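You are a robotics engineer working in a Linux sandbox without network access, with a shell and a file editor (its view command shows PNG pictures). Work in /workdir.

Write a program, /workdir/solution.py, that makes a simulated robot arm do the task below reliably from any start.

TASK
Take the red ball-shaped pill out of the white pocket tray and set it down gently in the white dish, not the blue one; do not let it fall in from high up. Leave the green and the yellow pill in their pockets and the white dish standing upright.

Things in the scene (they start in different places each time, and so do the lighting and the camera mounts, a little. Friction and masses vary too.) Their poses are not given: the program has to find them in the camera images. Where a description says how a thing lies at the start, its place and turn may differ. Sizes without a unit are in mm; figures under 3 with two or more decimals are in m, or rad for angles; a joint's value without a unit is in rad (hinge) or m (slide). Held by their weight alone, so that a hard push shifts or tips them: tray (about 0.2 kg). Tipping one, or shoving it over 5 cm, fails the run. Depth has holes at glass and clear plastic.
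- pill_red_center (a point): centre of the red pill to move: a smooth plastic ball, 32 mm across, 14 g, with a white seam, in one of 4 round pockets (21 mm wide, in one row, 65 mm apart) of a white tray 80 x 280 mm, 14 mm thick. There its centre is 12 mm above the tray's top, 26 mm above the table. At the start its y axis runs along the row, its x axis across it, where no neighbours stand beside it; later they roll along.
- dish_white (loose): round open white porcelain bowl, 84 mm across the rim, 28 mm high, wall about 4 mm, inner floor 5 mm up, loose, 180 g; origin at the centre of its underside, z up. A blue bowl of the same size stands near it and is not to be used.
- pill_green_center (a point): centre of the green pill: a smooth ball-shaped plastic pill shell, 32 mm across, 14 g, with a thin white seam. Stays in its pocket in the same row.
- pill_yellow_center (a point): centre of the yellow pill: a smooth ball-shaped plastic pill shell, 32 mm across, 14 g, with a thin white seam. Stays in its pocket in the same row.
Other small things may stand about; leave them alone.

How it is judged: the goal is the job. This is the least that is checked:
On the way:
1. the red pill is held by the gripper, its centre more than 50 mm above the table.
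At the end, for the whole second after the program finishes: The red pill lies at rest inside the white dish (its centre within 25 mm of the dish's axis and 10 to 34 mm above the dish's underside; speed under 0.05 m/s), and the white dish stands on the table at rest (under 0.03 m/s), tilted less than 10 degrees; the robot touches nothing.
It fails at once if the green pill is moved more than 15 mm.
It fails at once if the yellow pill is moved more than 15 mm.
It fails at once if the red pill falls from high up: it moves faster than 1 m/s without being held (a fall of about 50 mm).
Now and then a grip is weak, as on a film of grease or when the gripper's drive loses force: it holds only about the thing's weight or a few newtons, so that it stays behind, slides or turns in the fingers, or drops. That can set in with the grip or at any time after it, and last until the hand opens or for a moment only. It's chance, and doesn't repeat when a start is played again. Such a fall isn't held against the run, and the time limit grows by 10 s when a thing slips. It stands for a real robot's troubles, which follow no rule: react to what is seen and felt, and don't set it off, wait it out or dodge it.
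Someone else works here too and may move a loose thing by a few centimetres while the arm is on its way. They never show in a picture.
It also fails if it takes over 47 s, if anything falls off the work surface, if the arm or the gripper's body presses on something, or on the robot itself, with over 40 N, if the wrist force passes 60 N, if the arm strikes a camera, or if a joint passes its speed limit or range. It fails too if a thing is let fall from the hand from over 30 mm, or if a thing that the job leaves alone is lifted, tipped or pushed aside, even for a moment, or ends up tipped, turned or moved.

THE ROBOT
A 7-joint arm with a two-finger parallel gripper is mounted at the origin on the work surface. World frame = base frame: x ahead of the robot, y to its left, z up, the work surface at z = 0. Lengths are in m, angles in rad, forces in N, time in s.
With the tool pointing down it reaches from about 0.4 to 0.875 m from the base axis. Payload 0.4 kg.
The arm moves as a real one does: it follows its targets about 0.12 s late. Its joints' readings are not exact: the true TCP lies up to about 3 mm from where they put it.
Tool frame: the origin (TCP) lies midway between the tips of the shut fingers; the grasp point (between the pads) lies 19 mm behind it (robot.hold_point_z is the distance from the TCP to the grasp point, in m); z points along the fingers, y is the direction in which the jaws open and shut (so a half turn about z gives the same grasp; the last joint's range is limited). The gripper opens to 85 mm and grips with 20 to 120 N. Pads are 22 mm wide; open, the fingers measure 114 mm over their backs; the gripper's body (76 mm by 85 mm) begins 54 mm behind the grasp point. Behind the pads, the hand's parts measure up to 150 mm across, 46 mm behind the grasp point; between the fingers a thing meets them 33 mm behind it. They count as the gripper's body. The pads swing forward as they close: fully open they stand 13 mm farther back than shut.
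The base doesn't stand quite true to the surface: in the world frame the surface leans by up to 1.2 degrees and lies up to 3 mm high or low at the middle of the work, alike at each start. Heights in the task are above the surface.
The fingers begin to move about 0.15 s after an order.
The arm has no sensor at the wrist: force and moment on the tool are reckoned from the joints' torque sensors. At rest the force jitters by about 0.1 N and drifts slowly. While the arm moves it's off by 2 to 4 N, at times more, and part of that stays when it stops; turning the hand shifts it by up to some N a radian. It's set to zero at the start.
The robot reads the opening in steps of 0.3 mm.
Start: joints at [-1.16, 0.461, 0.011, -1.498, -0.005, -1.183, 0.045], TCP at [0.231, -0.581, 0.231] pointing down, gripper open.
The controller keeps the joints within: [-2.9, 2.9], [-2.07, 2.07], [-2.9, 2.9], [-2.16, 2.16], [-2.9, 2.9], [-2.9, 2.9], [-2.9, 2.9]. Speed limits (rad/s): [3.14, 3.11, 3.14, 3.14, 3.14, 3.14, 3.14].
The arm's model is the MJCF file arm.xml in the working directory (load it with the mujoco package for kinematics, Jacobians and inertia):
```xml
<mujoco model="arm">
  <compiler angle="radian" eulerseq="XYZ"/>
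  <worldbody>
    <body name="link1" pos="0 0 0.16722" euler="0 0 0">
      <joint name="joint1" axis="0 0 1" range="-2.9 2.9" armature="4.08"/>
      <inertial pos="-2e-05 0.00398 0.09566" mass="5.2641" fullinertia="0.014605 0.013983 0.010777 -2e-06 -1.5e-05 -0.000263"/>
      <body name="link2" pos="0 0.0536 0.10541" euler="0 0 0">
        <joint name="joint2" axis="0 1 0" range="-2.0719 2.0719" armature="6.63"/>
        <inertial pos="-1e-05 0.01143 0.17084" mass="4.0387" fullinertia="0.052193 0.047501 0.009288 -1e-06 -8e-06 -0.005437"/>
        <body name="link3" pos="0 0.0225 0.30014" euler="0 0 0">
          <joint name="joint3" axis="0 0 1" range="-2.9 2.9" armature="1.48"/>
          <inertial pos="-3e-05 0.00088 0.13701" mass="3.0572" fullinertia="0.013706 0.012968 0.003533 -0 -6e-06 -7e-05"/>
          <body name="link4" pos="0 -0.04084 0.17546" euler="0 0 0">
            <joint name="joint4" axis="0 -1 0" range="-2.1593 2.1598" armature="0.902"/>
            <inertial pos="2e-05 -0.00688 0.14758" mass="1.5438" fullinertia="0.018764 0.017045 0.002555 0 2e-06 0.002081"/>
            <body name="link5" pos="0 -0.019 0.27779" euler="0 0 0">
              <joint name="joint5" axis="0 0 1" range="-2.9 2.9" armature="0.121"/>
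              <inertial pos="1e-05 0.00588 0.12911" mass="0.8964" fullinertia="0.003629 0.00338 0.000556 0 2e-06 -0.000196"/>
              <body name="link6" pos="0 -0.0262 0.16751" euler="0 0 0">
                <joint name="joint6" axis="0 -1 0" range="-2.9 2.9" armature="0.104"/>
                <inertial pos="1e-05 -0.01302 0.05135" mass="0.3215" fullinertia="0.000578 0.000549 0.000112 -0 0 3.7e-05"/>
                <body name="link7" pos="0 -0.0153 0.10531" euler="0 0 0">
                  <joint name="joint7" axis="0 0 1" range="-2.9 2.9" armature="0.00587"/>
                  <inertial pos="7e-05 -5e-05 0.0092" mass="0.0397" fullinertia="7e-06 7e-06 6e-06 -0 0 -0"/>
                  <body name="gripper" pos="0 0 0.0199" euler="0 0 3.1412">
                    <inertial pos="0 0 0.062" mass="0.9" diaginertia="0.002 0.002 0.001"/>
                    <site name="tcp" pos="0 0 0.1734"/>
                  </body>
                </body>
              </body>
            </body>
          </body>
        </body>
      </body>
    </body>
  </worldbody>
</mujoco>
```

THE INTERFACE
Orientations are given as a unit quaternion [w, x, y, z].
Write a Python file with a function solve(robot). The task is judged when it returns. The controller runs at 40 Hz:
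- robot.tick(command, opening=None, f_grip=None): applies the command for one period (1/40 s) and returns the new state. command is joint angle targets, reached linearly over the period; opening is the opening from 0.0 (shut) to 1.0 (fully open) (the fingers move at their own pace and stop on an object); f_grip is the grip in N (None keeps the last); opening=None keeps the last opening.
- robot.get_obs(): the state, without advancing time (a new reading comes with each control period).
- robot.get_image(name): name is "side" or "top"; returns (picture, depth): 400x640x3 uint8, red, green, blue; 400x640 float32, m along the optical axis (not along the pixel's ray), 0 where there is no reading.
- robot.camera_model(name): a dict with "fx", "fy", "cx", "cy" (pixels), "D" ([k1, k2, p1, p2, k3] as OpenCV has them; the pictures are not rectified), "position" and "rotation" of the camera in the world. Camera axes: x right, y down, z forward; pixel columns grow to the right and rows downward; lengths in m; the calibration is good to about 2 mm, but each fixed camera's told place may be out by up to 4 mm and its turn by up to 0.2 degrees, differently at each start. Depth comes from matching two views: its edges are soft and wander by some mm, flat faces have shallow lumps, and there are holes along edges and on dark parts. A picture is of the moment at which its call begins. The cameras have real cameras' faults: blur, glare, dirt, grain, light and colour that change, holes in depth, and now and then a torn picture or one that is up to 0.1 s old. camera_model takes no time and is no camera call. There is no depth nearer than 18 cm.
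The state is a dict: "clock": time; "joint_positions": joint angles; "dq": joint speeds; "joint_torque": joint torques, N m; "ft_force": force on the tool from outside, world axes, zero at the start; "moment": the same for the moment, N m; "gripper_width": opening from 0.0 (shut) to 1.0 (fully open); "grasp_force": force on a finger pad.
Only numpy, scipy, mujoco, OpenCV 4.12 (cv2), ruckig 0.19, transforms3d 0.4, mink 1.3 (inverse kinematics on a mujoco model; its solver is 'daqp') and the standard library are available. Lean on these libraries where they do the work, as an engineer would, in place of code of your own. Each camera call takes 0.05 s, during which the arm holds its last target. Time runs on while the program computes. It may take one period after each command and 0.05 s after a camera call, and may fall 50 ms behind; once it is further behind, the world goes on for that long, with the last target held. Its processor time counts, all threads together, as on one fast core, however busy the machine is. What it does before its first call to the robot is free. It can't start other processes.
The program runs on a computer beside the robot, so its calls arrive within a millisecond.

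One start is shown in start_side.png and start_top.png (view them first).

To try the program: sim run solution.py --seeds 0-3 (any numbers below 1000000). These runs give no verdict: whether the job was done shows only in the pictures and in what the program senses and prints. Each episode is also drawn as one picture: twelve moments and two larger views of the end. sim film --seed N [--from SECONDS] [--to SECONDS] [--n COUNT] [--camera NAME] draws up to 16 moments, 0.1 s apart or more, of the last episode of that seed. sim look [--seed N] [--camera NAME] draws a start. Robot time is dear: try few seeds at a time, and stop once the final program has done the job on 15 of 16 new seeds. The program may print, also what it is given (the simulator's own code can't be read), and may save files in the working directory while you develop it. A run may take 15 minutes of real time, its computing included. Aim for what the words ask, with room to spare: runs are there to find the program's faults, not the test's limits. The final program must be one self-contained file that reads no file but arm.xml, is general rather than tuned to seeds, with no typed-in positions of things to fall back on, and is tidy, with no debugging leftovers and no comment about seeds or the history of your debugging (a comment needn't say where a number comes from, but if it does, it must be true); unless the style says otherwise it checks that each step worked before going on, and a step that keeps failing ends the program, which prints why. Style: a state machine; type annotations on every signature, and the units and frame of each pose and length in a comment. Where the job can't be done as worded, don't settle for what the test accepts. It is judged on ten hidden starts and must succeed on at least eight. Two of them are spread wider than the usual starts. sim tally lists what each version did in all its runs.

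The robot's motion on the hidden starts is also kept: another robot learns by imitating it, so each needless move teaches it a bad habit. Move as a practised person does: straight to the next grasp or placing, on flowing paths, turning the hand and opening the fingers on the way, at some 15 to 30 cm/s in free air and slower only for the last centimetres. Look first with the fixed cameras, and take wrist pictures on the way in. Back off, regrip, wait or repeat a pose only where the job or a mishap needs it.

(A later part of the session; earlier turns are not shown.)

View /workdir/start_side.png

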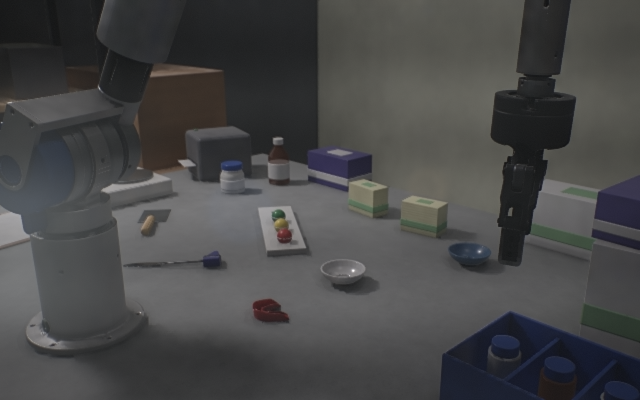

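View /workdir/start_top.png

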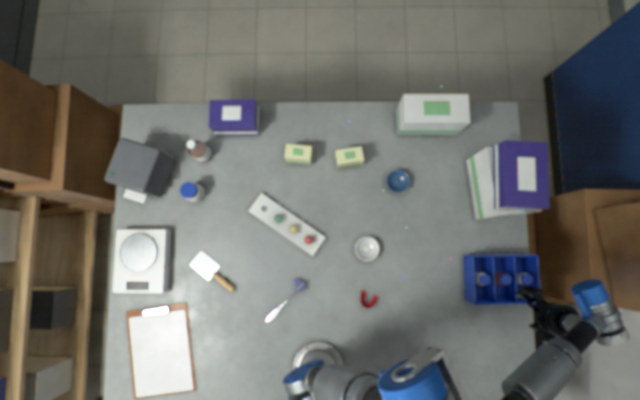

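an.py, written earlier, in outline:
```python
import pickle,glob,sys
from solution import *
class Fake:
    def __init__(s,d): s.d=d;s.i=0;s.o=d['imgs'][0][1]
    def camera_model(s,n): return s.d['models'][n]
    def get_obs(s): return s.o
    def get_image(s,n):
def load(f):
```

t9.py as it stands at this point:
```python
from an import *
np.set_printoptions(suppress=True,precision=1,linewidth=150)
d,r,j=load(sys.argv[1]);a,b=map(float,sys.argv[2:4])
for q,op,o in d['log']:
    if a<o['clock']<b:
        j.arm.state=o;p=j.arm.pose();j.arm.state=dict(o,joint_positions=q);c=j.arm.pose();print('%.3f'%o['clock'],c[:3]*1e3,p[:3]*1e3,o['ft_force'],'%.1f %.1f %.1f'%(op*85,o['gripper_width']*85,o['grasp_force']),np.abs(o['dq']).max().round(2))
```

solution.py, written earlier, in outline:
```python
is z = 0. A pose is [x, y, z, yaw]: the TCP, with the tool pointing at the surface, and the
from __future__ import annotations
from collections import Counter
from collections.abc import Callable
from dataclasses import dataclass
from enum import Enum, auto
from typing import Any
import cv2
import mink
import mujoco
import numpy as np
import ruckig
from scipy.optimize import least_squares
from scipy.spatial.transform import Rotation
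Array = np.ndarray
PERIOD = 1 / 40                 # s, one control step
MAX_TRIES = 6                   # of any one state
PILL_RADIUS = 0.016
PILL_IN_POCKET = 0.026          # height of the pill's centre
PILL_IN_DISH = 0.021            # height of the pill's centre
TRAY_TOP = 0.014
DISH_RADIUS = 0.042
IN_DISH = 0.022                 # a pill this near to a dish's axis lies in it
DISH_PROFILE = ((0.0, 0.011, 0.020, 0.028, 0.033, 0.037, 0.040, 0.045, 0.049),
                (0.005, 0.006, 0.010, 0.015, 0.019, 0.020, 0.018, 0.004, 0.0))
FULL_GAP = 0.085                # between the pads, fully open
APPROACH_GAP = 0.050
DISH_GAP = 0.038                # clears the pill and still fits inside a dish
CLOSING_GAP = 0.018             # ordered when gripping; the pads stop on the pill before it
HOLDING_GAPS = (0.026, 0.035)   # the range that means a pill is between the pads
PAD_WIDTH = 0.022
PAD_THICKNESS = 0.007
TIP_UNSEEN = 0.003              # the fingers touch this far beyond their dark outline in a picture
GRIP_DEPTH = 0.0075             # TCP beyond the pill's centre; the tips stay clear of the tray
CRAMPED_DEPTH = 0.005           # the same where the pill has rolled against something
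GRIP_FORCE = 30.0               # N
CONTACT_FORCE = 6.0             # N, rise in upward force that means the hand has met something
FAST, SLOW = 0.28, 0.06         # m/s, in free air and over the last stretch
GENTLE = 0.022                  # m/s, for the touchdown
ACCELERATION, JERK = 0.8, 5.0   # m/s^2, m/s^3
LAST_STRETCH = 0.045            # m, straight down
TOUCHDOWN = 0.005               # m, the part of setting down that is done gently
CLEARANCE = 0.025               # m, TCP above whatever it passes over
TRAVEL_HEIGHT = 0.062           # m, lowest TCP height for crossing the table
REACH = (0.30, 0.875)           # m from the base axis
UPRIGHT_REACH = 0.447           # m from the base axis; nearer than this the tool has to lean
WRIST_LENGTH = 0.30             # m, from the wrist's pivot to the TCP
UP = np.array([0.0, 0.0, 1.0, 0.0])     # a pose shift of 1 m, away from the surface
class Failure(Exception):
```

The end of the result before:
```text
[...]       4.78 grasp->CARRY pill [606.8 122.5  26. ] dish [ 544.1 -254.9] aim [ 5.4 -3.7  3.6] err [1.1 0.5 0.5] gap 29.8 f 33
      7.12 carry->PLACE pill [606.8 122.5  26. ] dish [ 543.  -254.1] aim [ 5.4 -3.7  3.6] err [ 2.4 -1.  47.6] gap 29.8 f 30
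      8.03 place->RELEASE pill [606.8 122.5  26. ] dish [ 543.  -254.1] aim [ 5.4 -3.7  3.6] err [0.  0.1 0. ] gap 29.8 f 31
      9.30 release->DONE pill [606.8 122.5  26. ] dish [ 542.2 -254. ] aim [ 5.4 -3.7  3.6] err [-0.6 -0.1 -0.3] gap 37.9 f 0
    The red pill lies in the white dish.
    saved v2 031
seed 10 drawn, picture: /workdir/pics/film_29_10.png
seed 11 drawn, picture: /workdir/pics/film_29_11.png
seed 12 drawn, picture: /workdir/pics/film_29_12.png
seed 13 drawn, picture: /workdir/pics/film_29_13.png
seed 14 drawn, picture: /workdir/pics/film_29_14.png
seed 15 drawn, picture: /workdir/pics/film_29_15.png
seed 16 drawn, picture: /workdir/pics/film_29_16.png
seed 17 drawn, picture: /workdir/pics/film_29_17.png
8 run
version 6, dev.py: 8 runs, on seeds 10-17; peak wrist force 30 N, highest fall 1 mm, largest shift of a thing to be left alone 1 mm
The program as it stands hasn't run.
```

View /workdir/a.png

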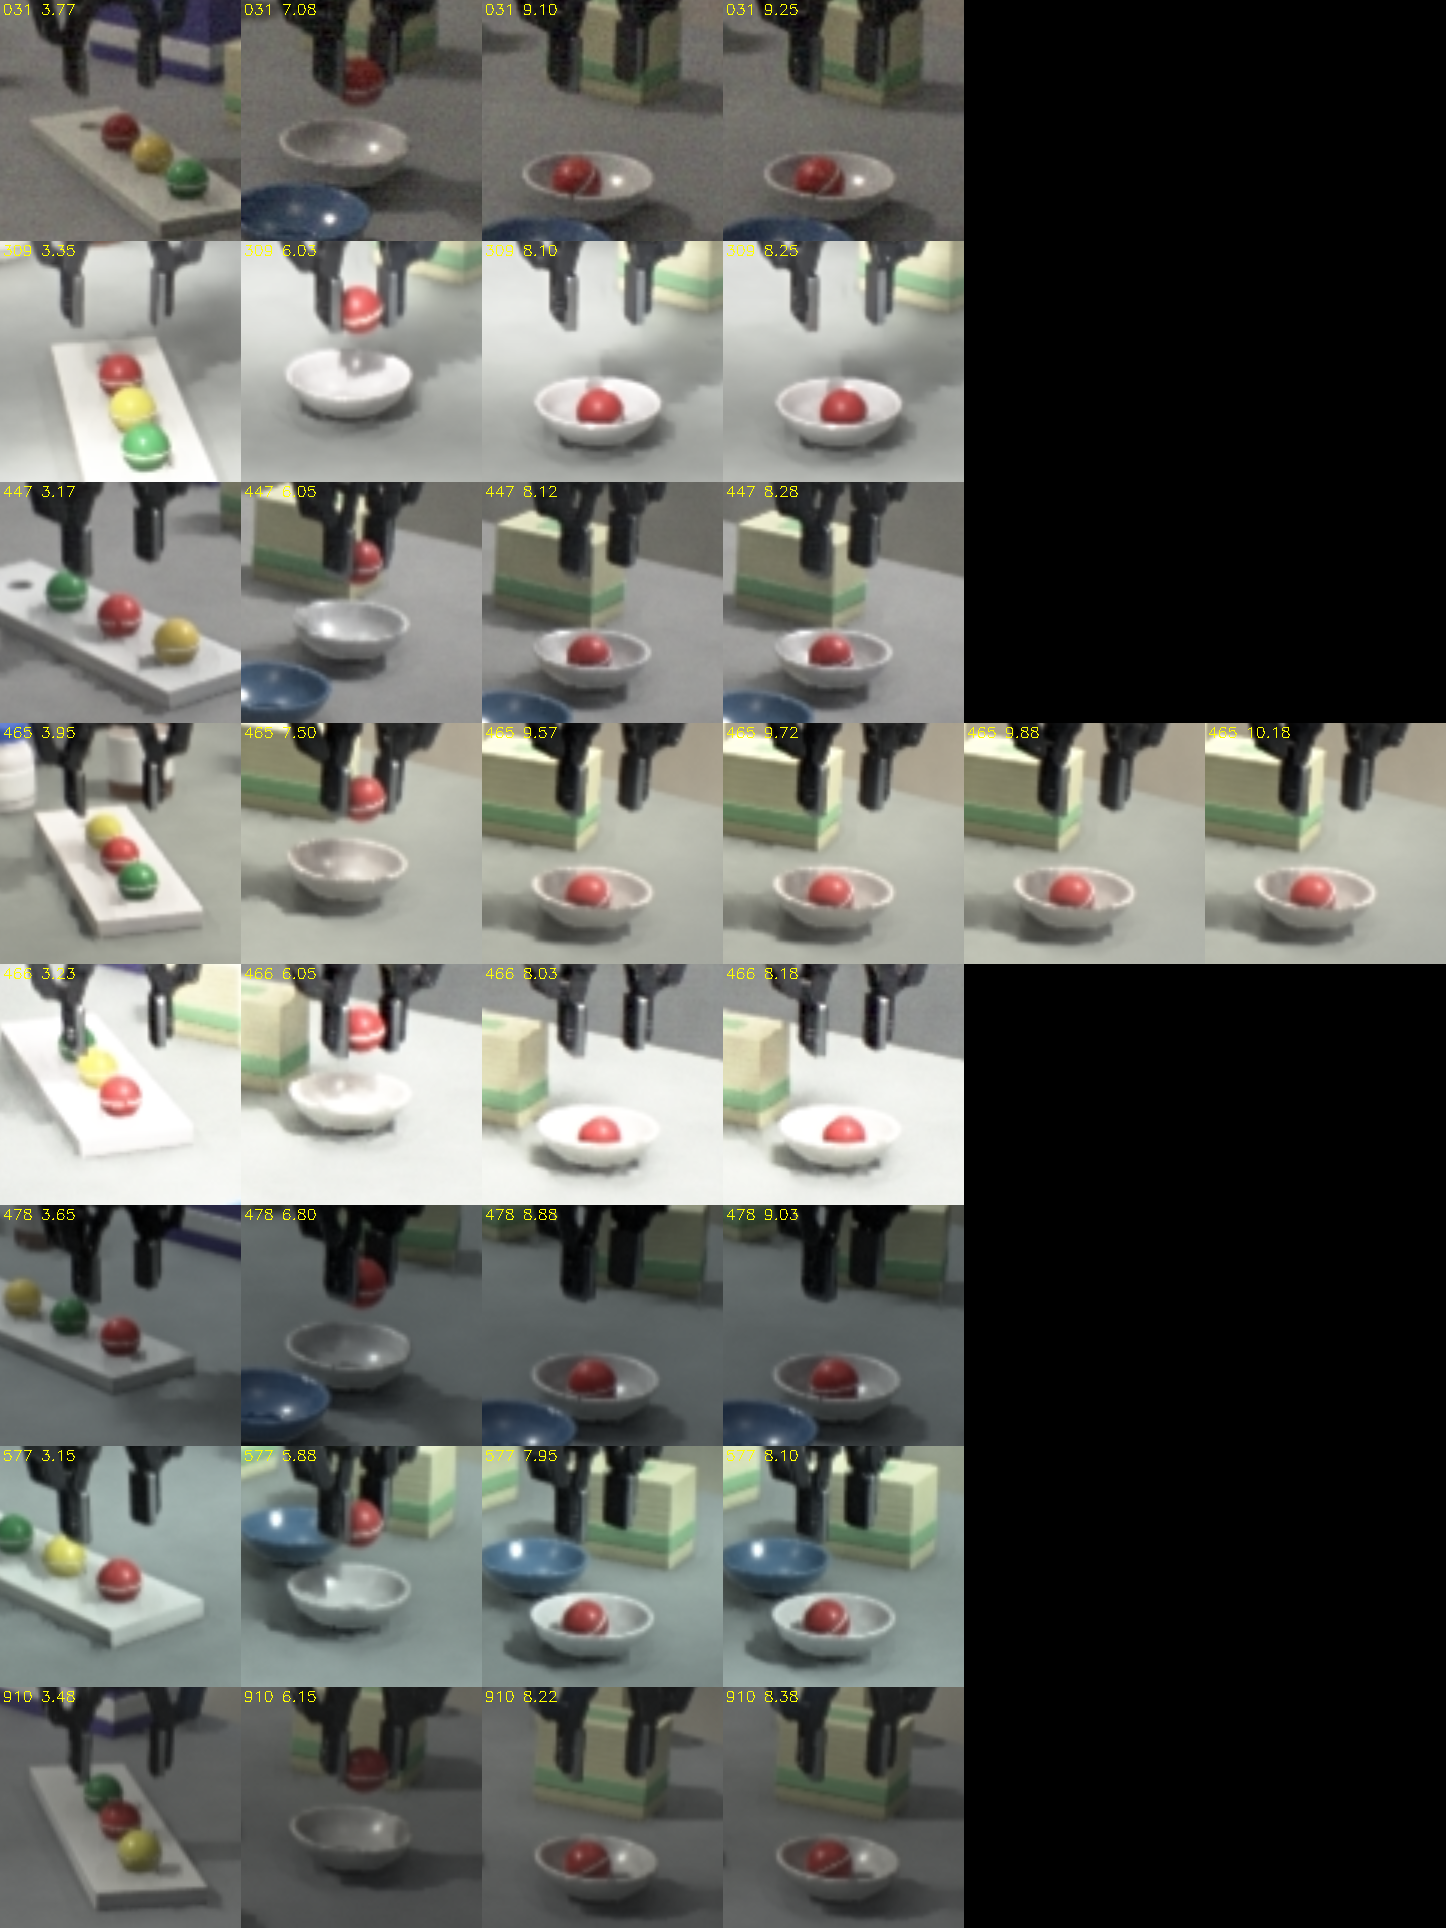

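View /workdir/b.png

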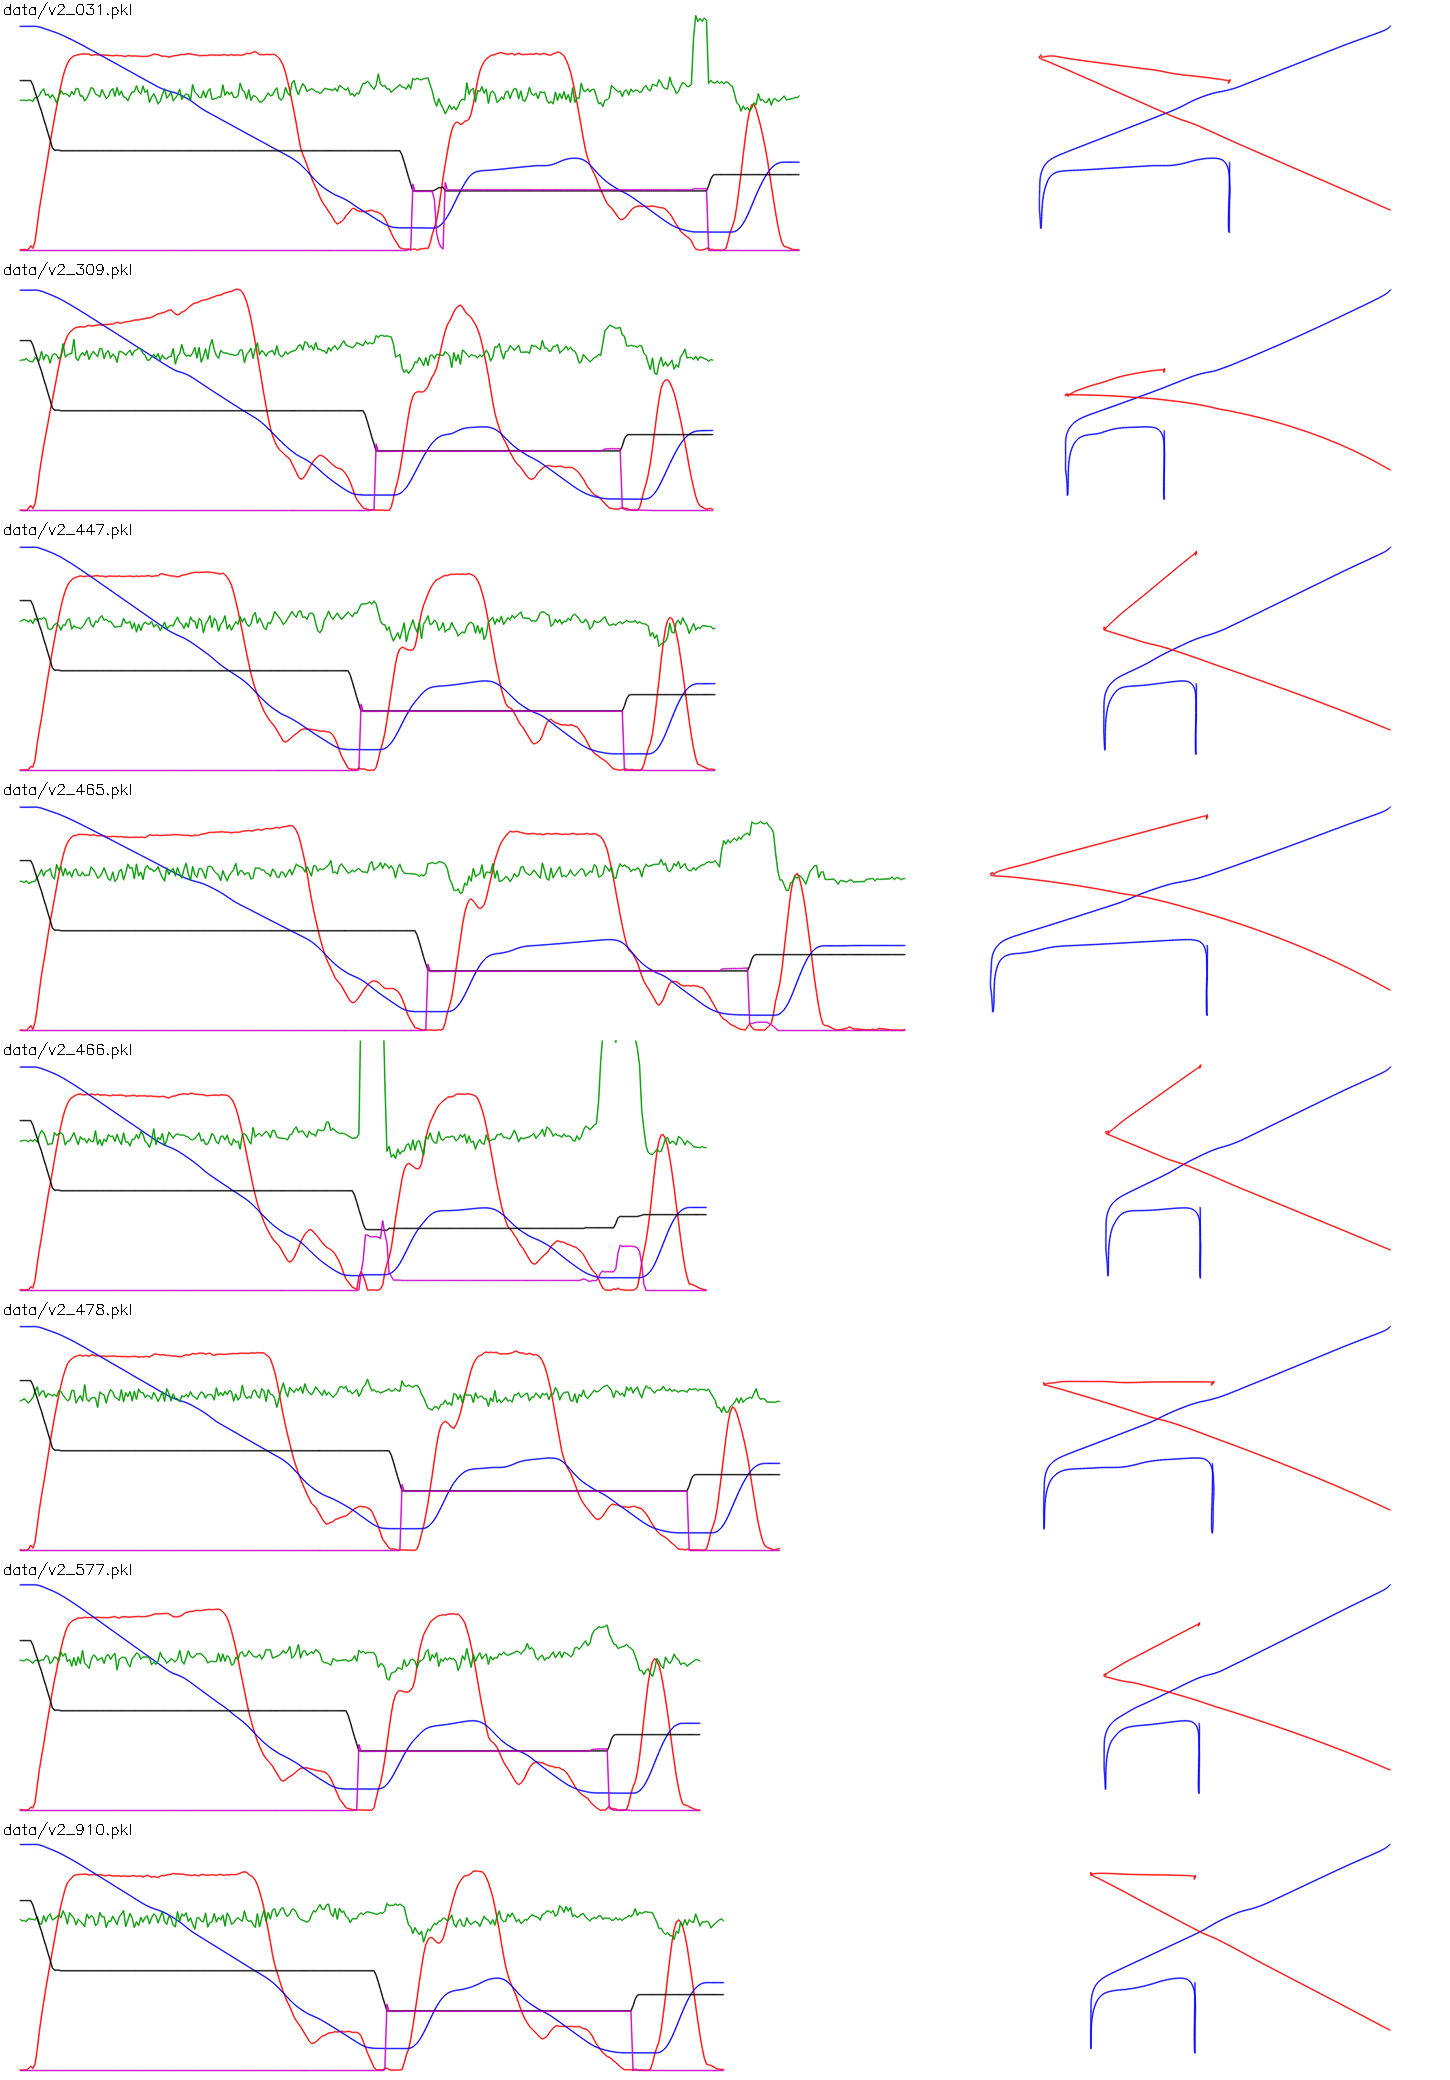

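```bash
cd /workdir; cat > t10.py <<'E'
from an import *
np.set_printoptions(suppress=True,precision=1,linewidth=170)
def draw(j,im,px,p,gap,z,half,col,unseen=0):
    ax=tool_axes(p)
    for sg in(-1,1):
        C=np.array([[b,sg*(gap/2+a),-tip_setback(gap)-unseen-k] for a in(0,.007) for b in(-.011,.011) for k in(0,.035)])@ax.T+p[:3]
        cv2.polylines(im,[cv2.convexHull(((j.side.project(C)-px+half)*z*16).round().astype('i4'))],True,col,1,cv2.LINE_AA,4)
c=[]
for f in sorted(glob.glob('data/v1_*'))+sorted(glob.glob('data/v2_*')):
    d,r,j=load(f);a=j.arm;v=j.side.look();a.state=r.o;p=a.pose();gap=a.gap;s=find_fingers(j.side,v,j.background,p,gap)
    px=j.side.project(p[:3]+[0,0,.02])[0];im=np.clip(patch(v.colour,px,26,7),0,255)[:,:,::-1];im=(255*(im/im.max())**.7).astype('u1').copy()
    draw(j,im,px,p+np.append(s,0),gap,7,26,(0,255,0),TIP_UNSEEN);cv2.putText(im,f[-7:-4],(2,14),0,.5,(0,255,255));c.append(im)
    j.top.look();v=j.side.look();a.state=r.o;p2=a.pose()
    v.points[:]=np.nan;b=None
    import solution
    red,g,bl=cv2.split(v.colour);R=(red-g-.7*abs(g-bl))/(red+g+20);q=j.side.project(p2[:3]+[0,0,.0075])[0];P=patch(R,q,14,4);m=(P>.4*np.percentile(P[P>.1],80)).astype('u1');mid,rad=cv2.minEnclosingCircle(cv2.findNonZero(m))
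    ps=j.side.pixel_size(p2[:3]);ball=(np.array(mid)/4-14)*ps*1e3
    fs=(j.side.project(p[:3]+s)-j.side.project(p[:3]))[0]*j.side.pixel_size(p[:3])*1e3
    first=[o['gripper_width']*85 for _,op,o in d['log'] if op<.3 and o['grasp_force']>.08][0]
    ray=p[:3]-j.side.position
    print(f[-7:-4],'fit shift (right,down) mm',fs,'ball in hand',ball,'r %.2f'%(rad/4*ps/.016),'diff',ball-fs,'jaw-vs-ray %.0f'%((np.degrees(p[3]-np.arctan2(ray[1],ray[0]))+90)%180-90),'first touch gap %.1f'%first)
cv2.imwrite('a.png',np.vstack([np.hstack(c[i:i+4]) for i in(0,4,8)]))
E
python t10.py; python t9.py data/v2_466.pkl 3.85 4.6
```

View /workdir/a.png

```text
111 fit shift (right,down) mm [-3.1  6.3] ball in hand [3.8 2.7] r 0.99 diff [ 6.9 -3.6] jaw-vs-ray -36 first touch gap 40.4
129 fit shift (right,down) mm [0.  3.9] ball in hand [ 1.3 -2.3] r 1.12 diff [ 1.3 -6.3] jaw-vs-ray -35 first touch gap 36.7
707 fit shift (right,down) mm [-0.7  0.7] ball in hand [3.8 0.2] r 1.02 diff [ 4.5 -0.5] jaw-vs-ray -72 first touch gap 33.2
844 fit shift (right,down) mm [-1.6  0.8] ball in hand [ 2.7 -5.5] r 1.19 diff [ 4.2 -6.3] jaw-vs-ray -47 first touch gap 36.7
031 fit shift (right,down) mm [-6.3  4. ] ball in hand [-9.7 -4. ] r 1.64 diff [-3.4 -8. ] jaw-vs-ray -68 first touch gap 36.7
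309 fit shift (right,down) mm [-6.3 -2.8] ball in hand [-0.6 -3.7] r 1.00 diff [ 5.7 -0.9] jaw-vs-ray -82 first touch gap 36.7
447 fit shift (right,down) mm [-4.9  2.8] ball in hand [-0.5  0.5] r 1.09 diff [ 4.4 -2.3] jaw-vs-ray -56 first touch gap 33.2
465 fit shift (right,down) mm [-7.1  0.8] ball in hand [ 1.6 -1.6] r 1.12 diff [ 8.6 -2.3] jaw-vs-ray -77 first touch gap 36.7
466 fit shift (right,down) mm [-6.3 -3.5] ball in hand [  4.4 -11.5] r 1.35 diff [10.8 -8. ] jaw-vs-ray -76 first touch gap 40.4
478 fit shift (right,down) mm [-2.3  3.8] ball in hand [0.2 1.2] r 1.09 diff [ 2.5 -2.6] jaw-vs-ray -51 first touch gap 33.2
577 fit shift (right,down) mm [-6.2  3.4] ball in hand [-0.5 -1. ] r 1.12 diff [ 5.7 -4.5] jaw-vs-ray -54 first touch gap 36.7
910 fit shift (right,down) mm [-3.   3.7] ball in hand [1.8 5.2] r 1.00 diff [4.8 1.5] jaw-vs-ray -75 first touch gap 33.2
3.875 [522.2 -15.3  15.4] [522.2 -14.2  19.7] [-2.8  0.4  1.2] 50.0 49.9 0.0 0.1
3.900 [522.2 -15.3  15.1] [522.1 -14.3  18.5] [-1.8  0.7  1. ] 50.0 49.9 0.0 0.09
3.925 [522.2 -15.3  15. ] [522.1 -14.5  17.4] [-2.6  0.1  0.9] 50.0 49.9 0.0 0.07
3.950 [522.2 -15.3  15. ] [521.9 -14.5  16.5] [-2.4 -0.   0.9] 18.0 49.9 0.0 0.06
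3.975 [522.2 -15.3  15. ] [521.9 -14.6  15.8] [-2.5  0.7  0.9] 18.0 49.9 0.0 0.04
4.000 [522.2 -15.3  15. ] [521.8 -14.7  15.3] [-2.8  0.9  0.7] 18.0 49.9 0.0 0.03
4.075 [522.2 -15.3  15. ] [521.9 -14.9  14.8] [-2.7  1.2  0.3] 18.0 49.9 0.0 0.02
4.100 [522.2 -15.3  15. ] [522.1 -14.9  14.8] [-2.6  1.   0.3] 18.0 47.7 0.0 0.01
4.125 [522.2 -15.3  15. ] [522.1 -14.9  14.8] [-2.7  0.7  0.4] 18.0 44.2 0.0 0.0
4.150 [522.2 -15.3  15. ] [522.1 -14.9  14.8] [-2.7  0.9  0.8] 18.0 40.4 0.3 0.02
4.175 [522.2 -15.3  15. ] [522.9 -15.3  15.1] [-0.8 -2.3 17.7] 18.0 37.0 8.7 0.07
4.200 [522.2 -15.3  15. ] [523.2 -15.5  15.4] [-6.7  1.2 32.6] 18.0 33.2 15.2 0.04
4.225 [522.2 -15.3  15. ] [523.7 -15.7  15.7] [-6.   1.8 32.7] 18.0 30.7 27.8 0.02
4.250 [522.2 -15.3  15. ] [523.6 -15.7  15.7] [-5.   1.4 30.6] 18.0 30.4 27.7 0.0
4.275 [522.2 -15.3  15.1] [523.6 -15.7  15.7] [-5.   0.5 29.7] 18.0 30.4 26.9 0.01
4.300 [522.2 -15.3  15.3] [523.7 -15.6  15.7] [-5.2  0.5 29.2] 18.0 30.4 26.8 0.0
4.325 [522.2 -15.3  15.8] [523.6 -15.7  15.7] [-4.7  0.8 29.4] 18.0 30.4 26.9 0.0
4.350 [522.2 -15.3  16.6] [523.6 -15.7  15.7] [-5.   0.8 29.5] 18.0 30.4 26.9 0.0
4.375 [522.2 -15.3  17.8] [523.6 -15.7  15.7] [-4.4  0.3 29. ] 18.0 30.4 26.6 0.0
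4.400 [522.2 -15.3  19.4] [523.6 -15.7  15.7] [-3.4  0.6 27.3] 18.0 30.4 25.9 0.01
4.425 [522.2 -15.3  21.6] [523.6 -15.7  15.8] [-1.7  0.2 19.3] 18.0 30.1 34.8 0.01
4.450 [522.2 -15.3  24.2] [523.3 -15.6  15.9] [-1.6  0.3  7.6] 18.0 30.1 28.5 0.07
4.475 [522.2 -15.3  27.3] [522.4 -15.6  16. ] [-3.1  0.5 -1.3] 18.0 30.1 23.8 0.14
4.500 [522.2 -15.3  30.7] [521.5 -15.6  16.6] [-2.4 -0.1 -0.7] 18.0 31.0 8.7 0.16
4.525 [522.2 -15.3  34.4] [520.6 -15.6  17.5] [-2.3  0.  -2.1] 18.0 31.0 7.1 0.19
4.550 [522.3 -15.4  38.3] [519.8 -15.7  19.1] [-2.  -0.3 -1.7] 18.0 31.0 5.2 0.22
4.575 [522.4 -15.6  42.4] [518.9 -15.7  21.2] [-2.8  0.5 -2.2] 18.0 31.0 5.2 0.26
```

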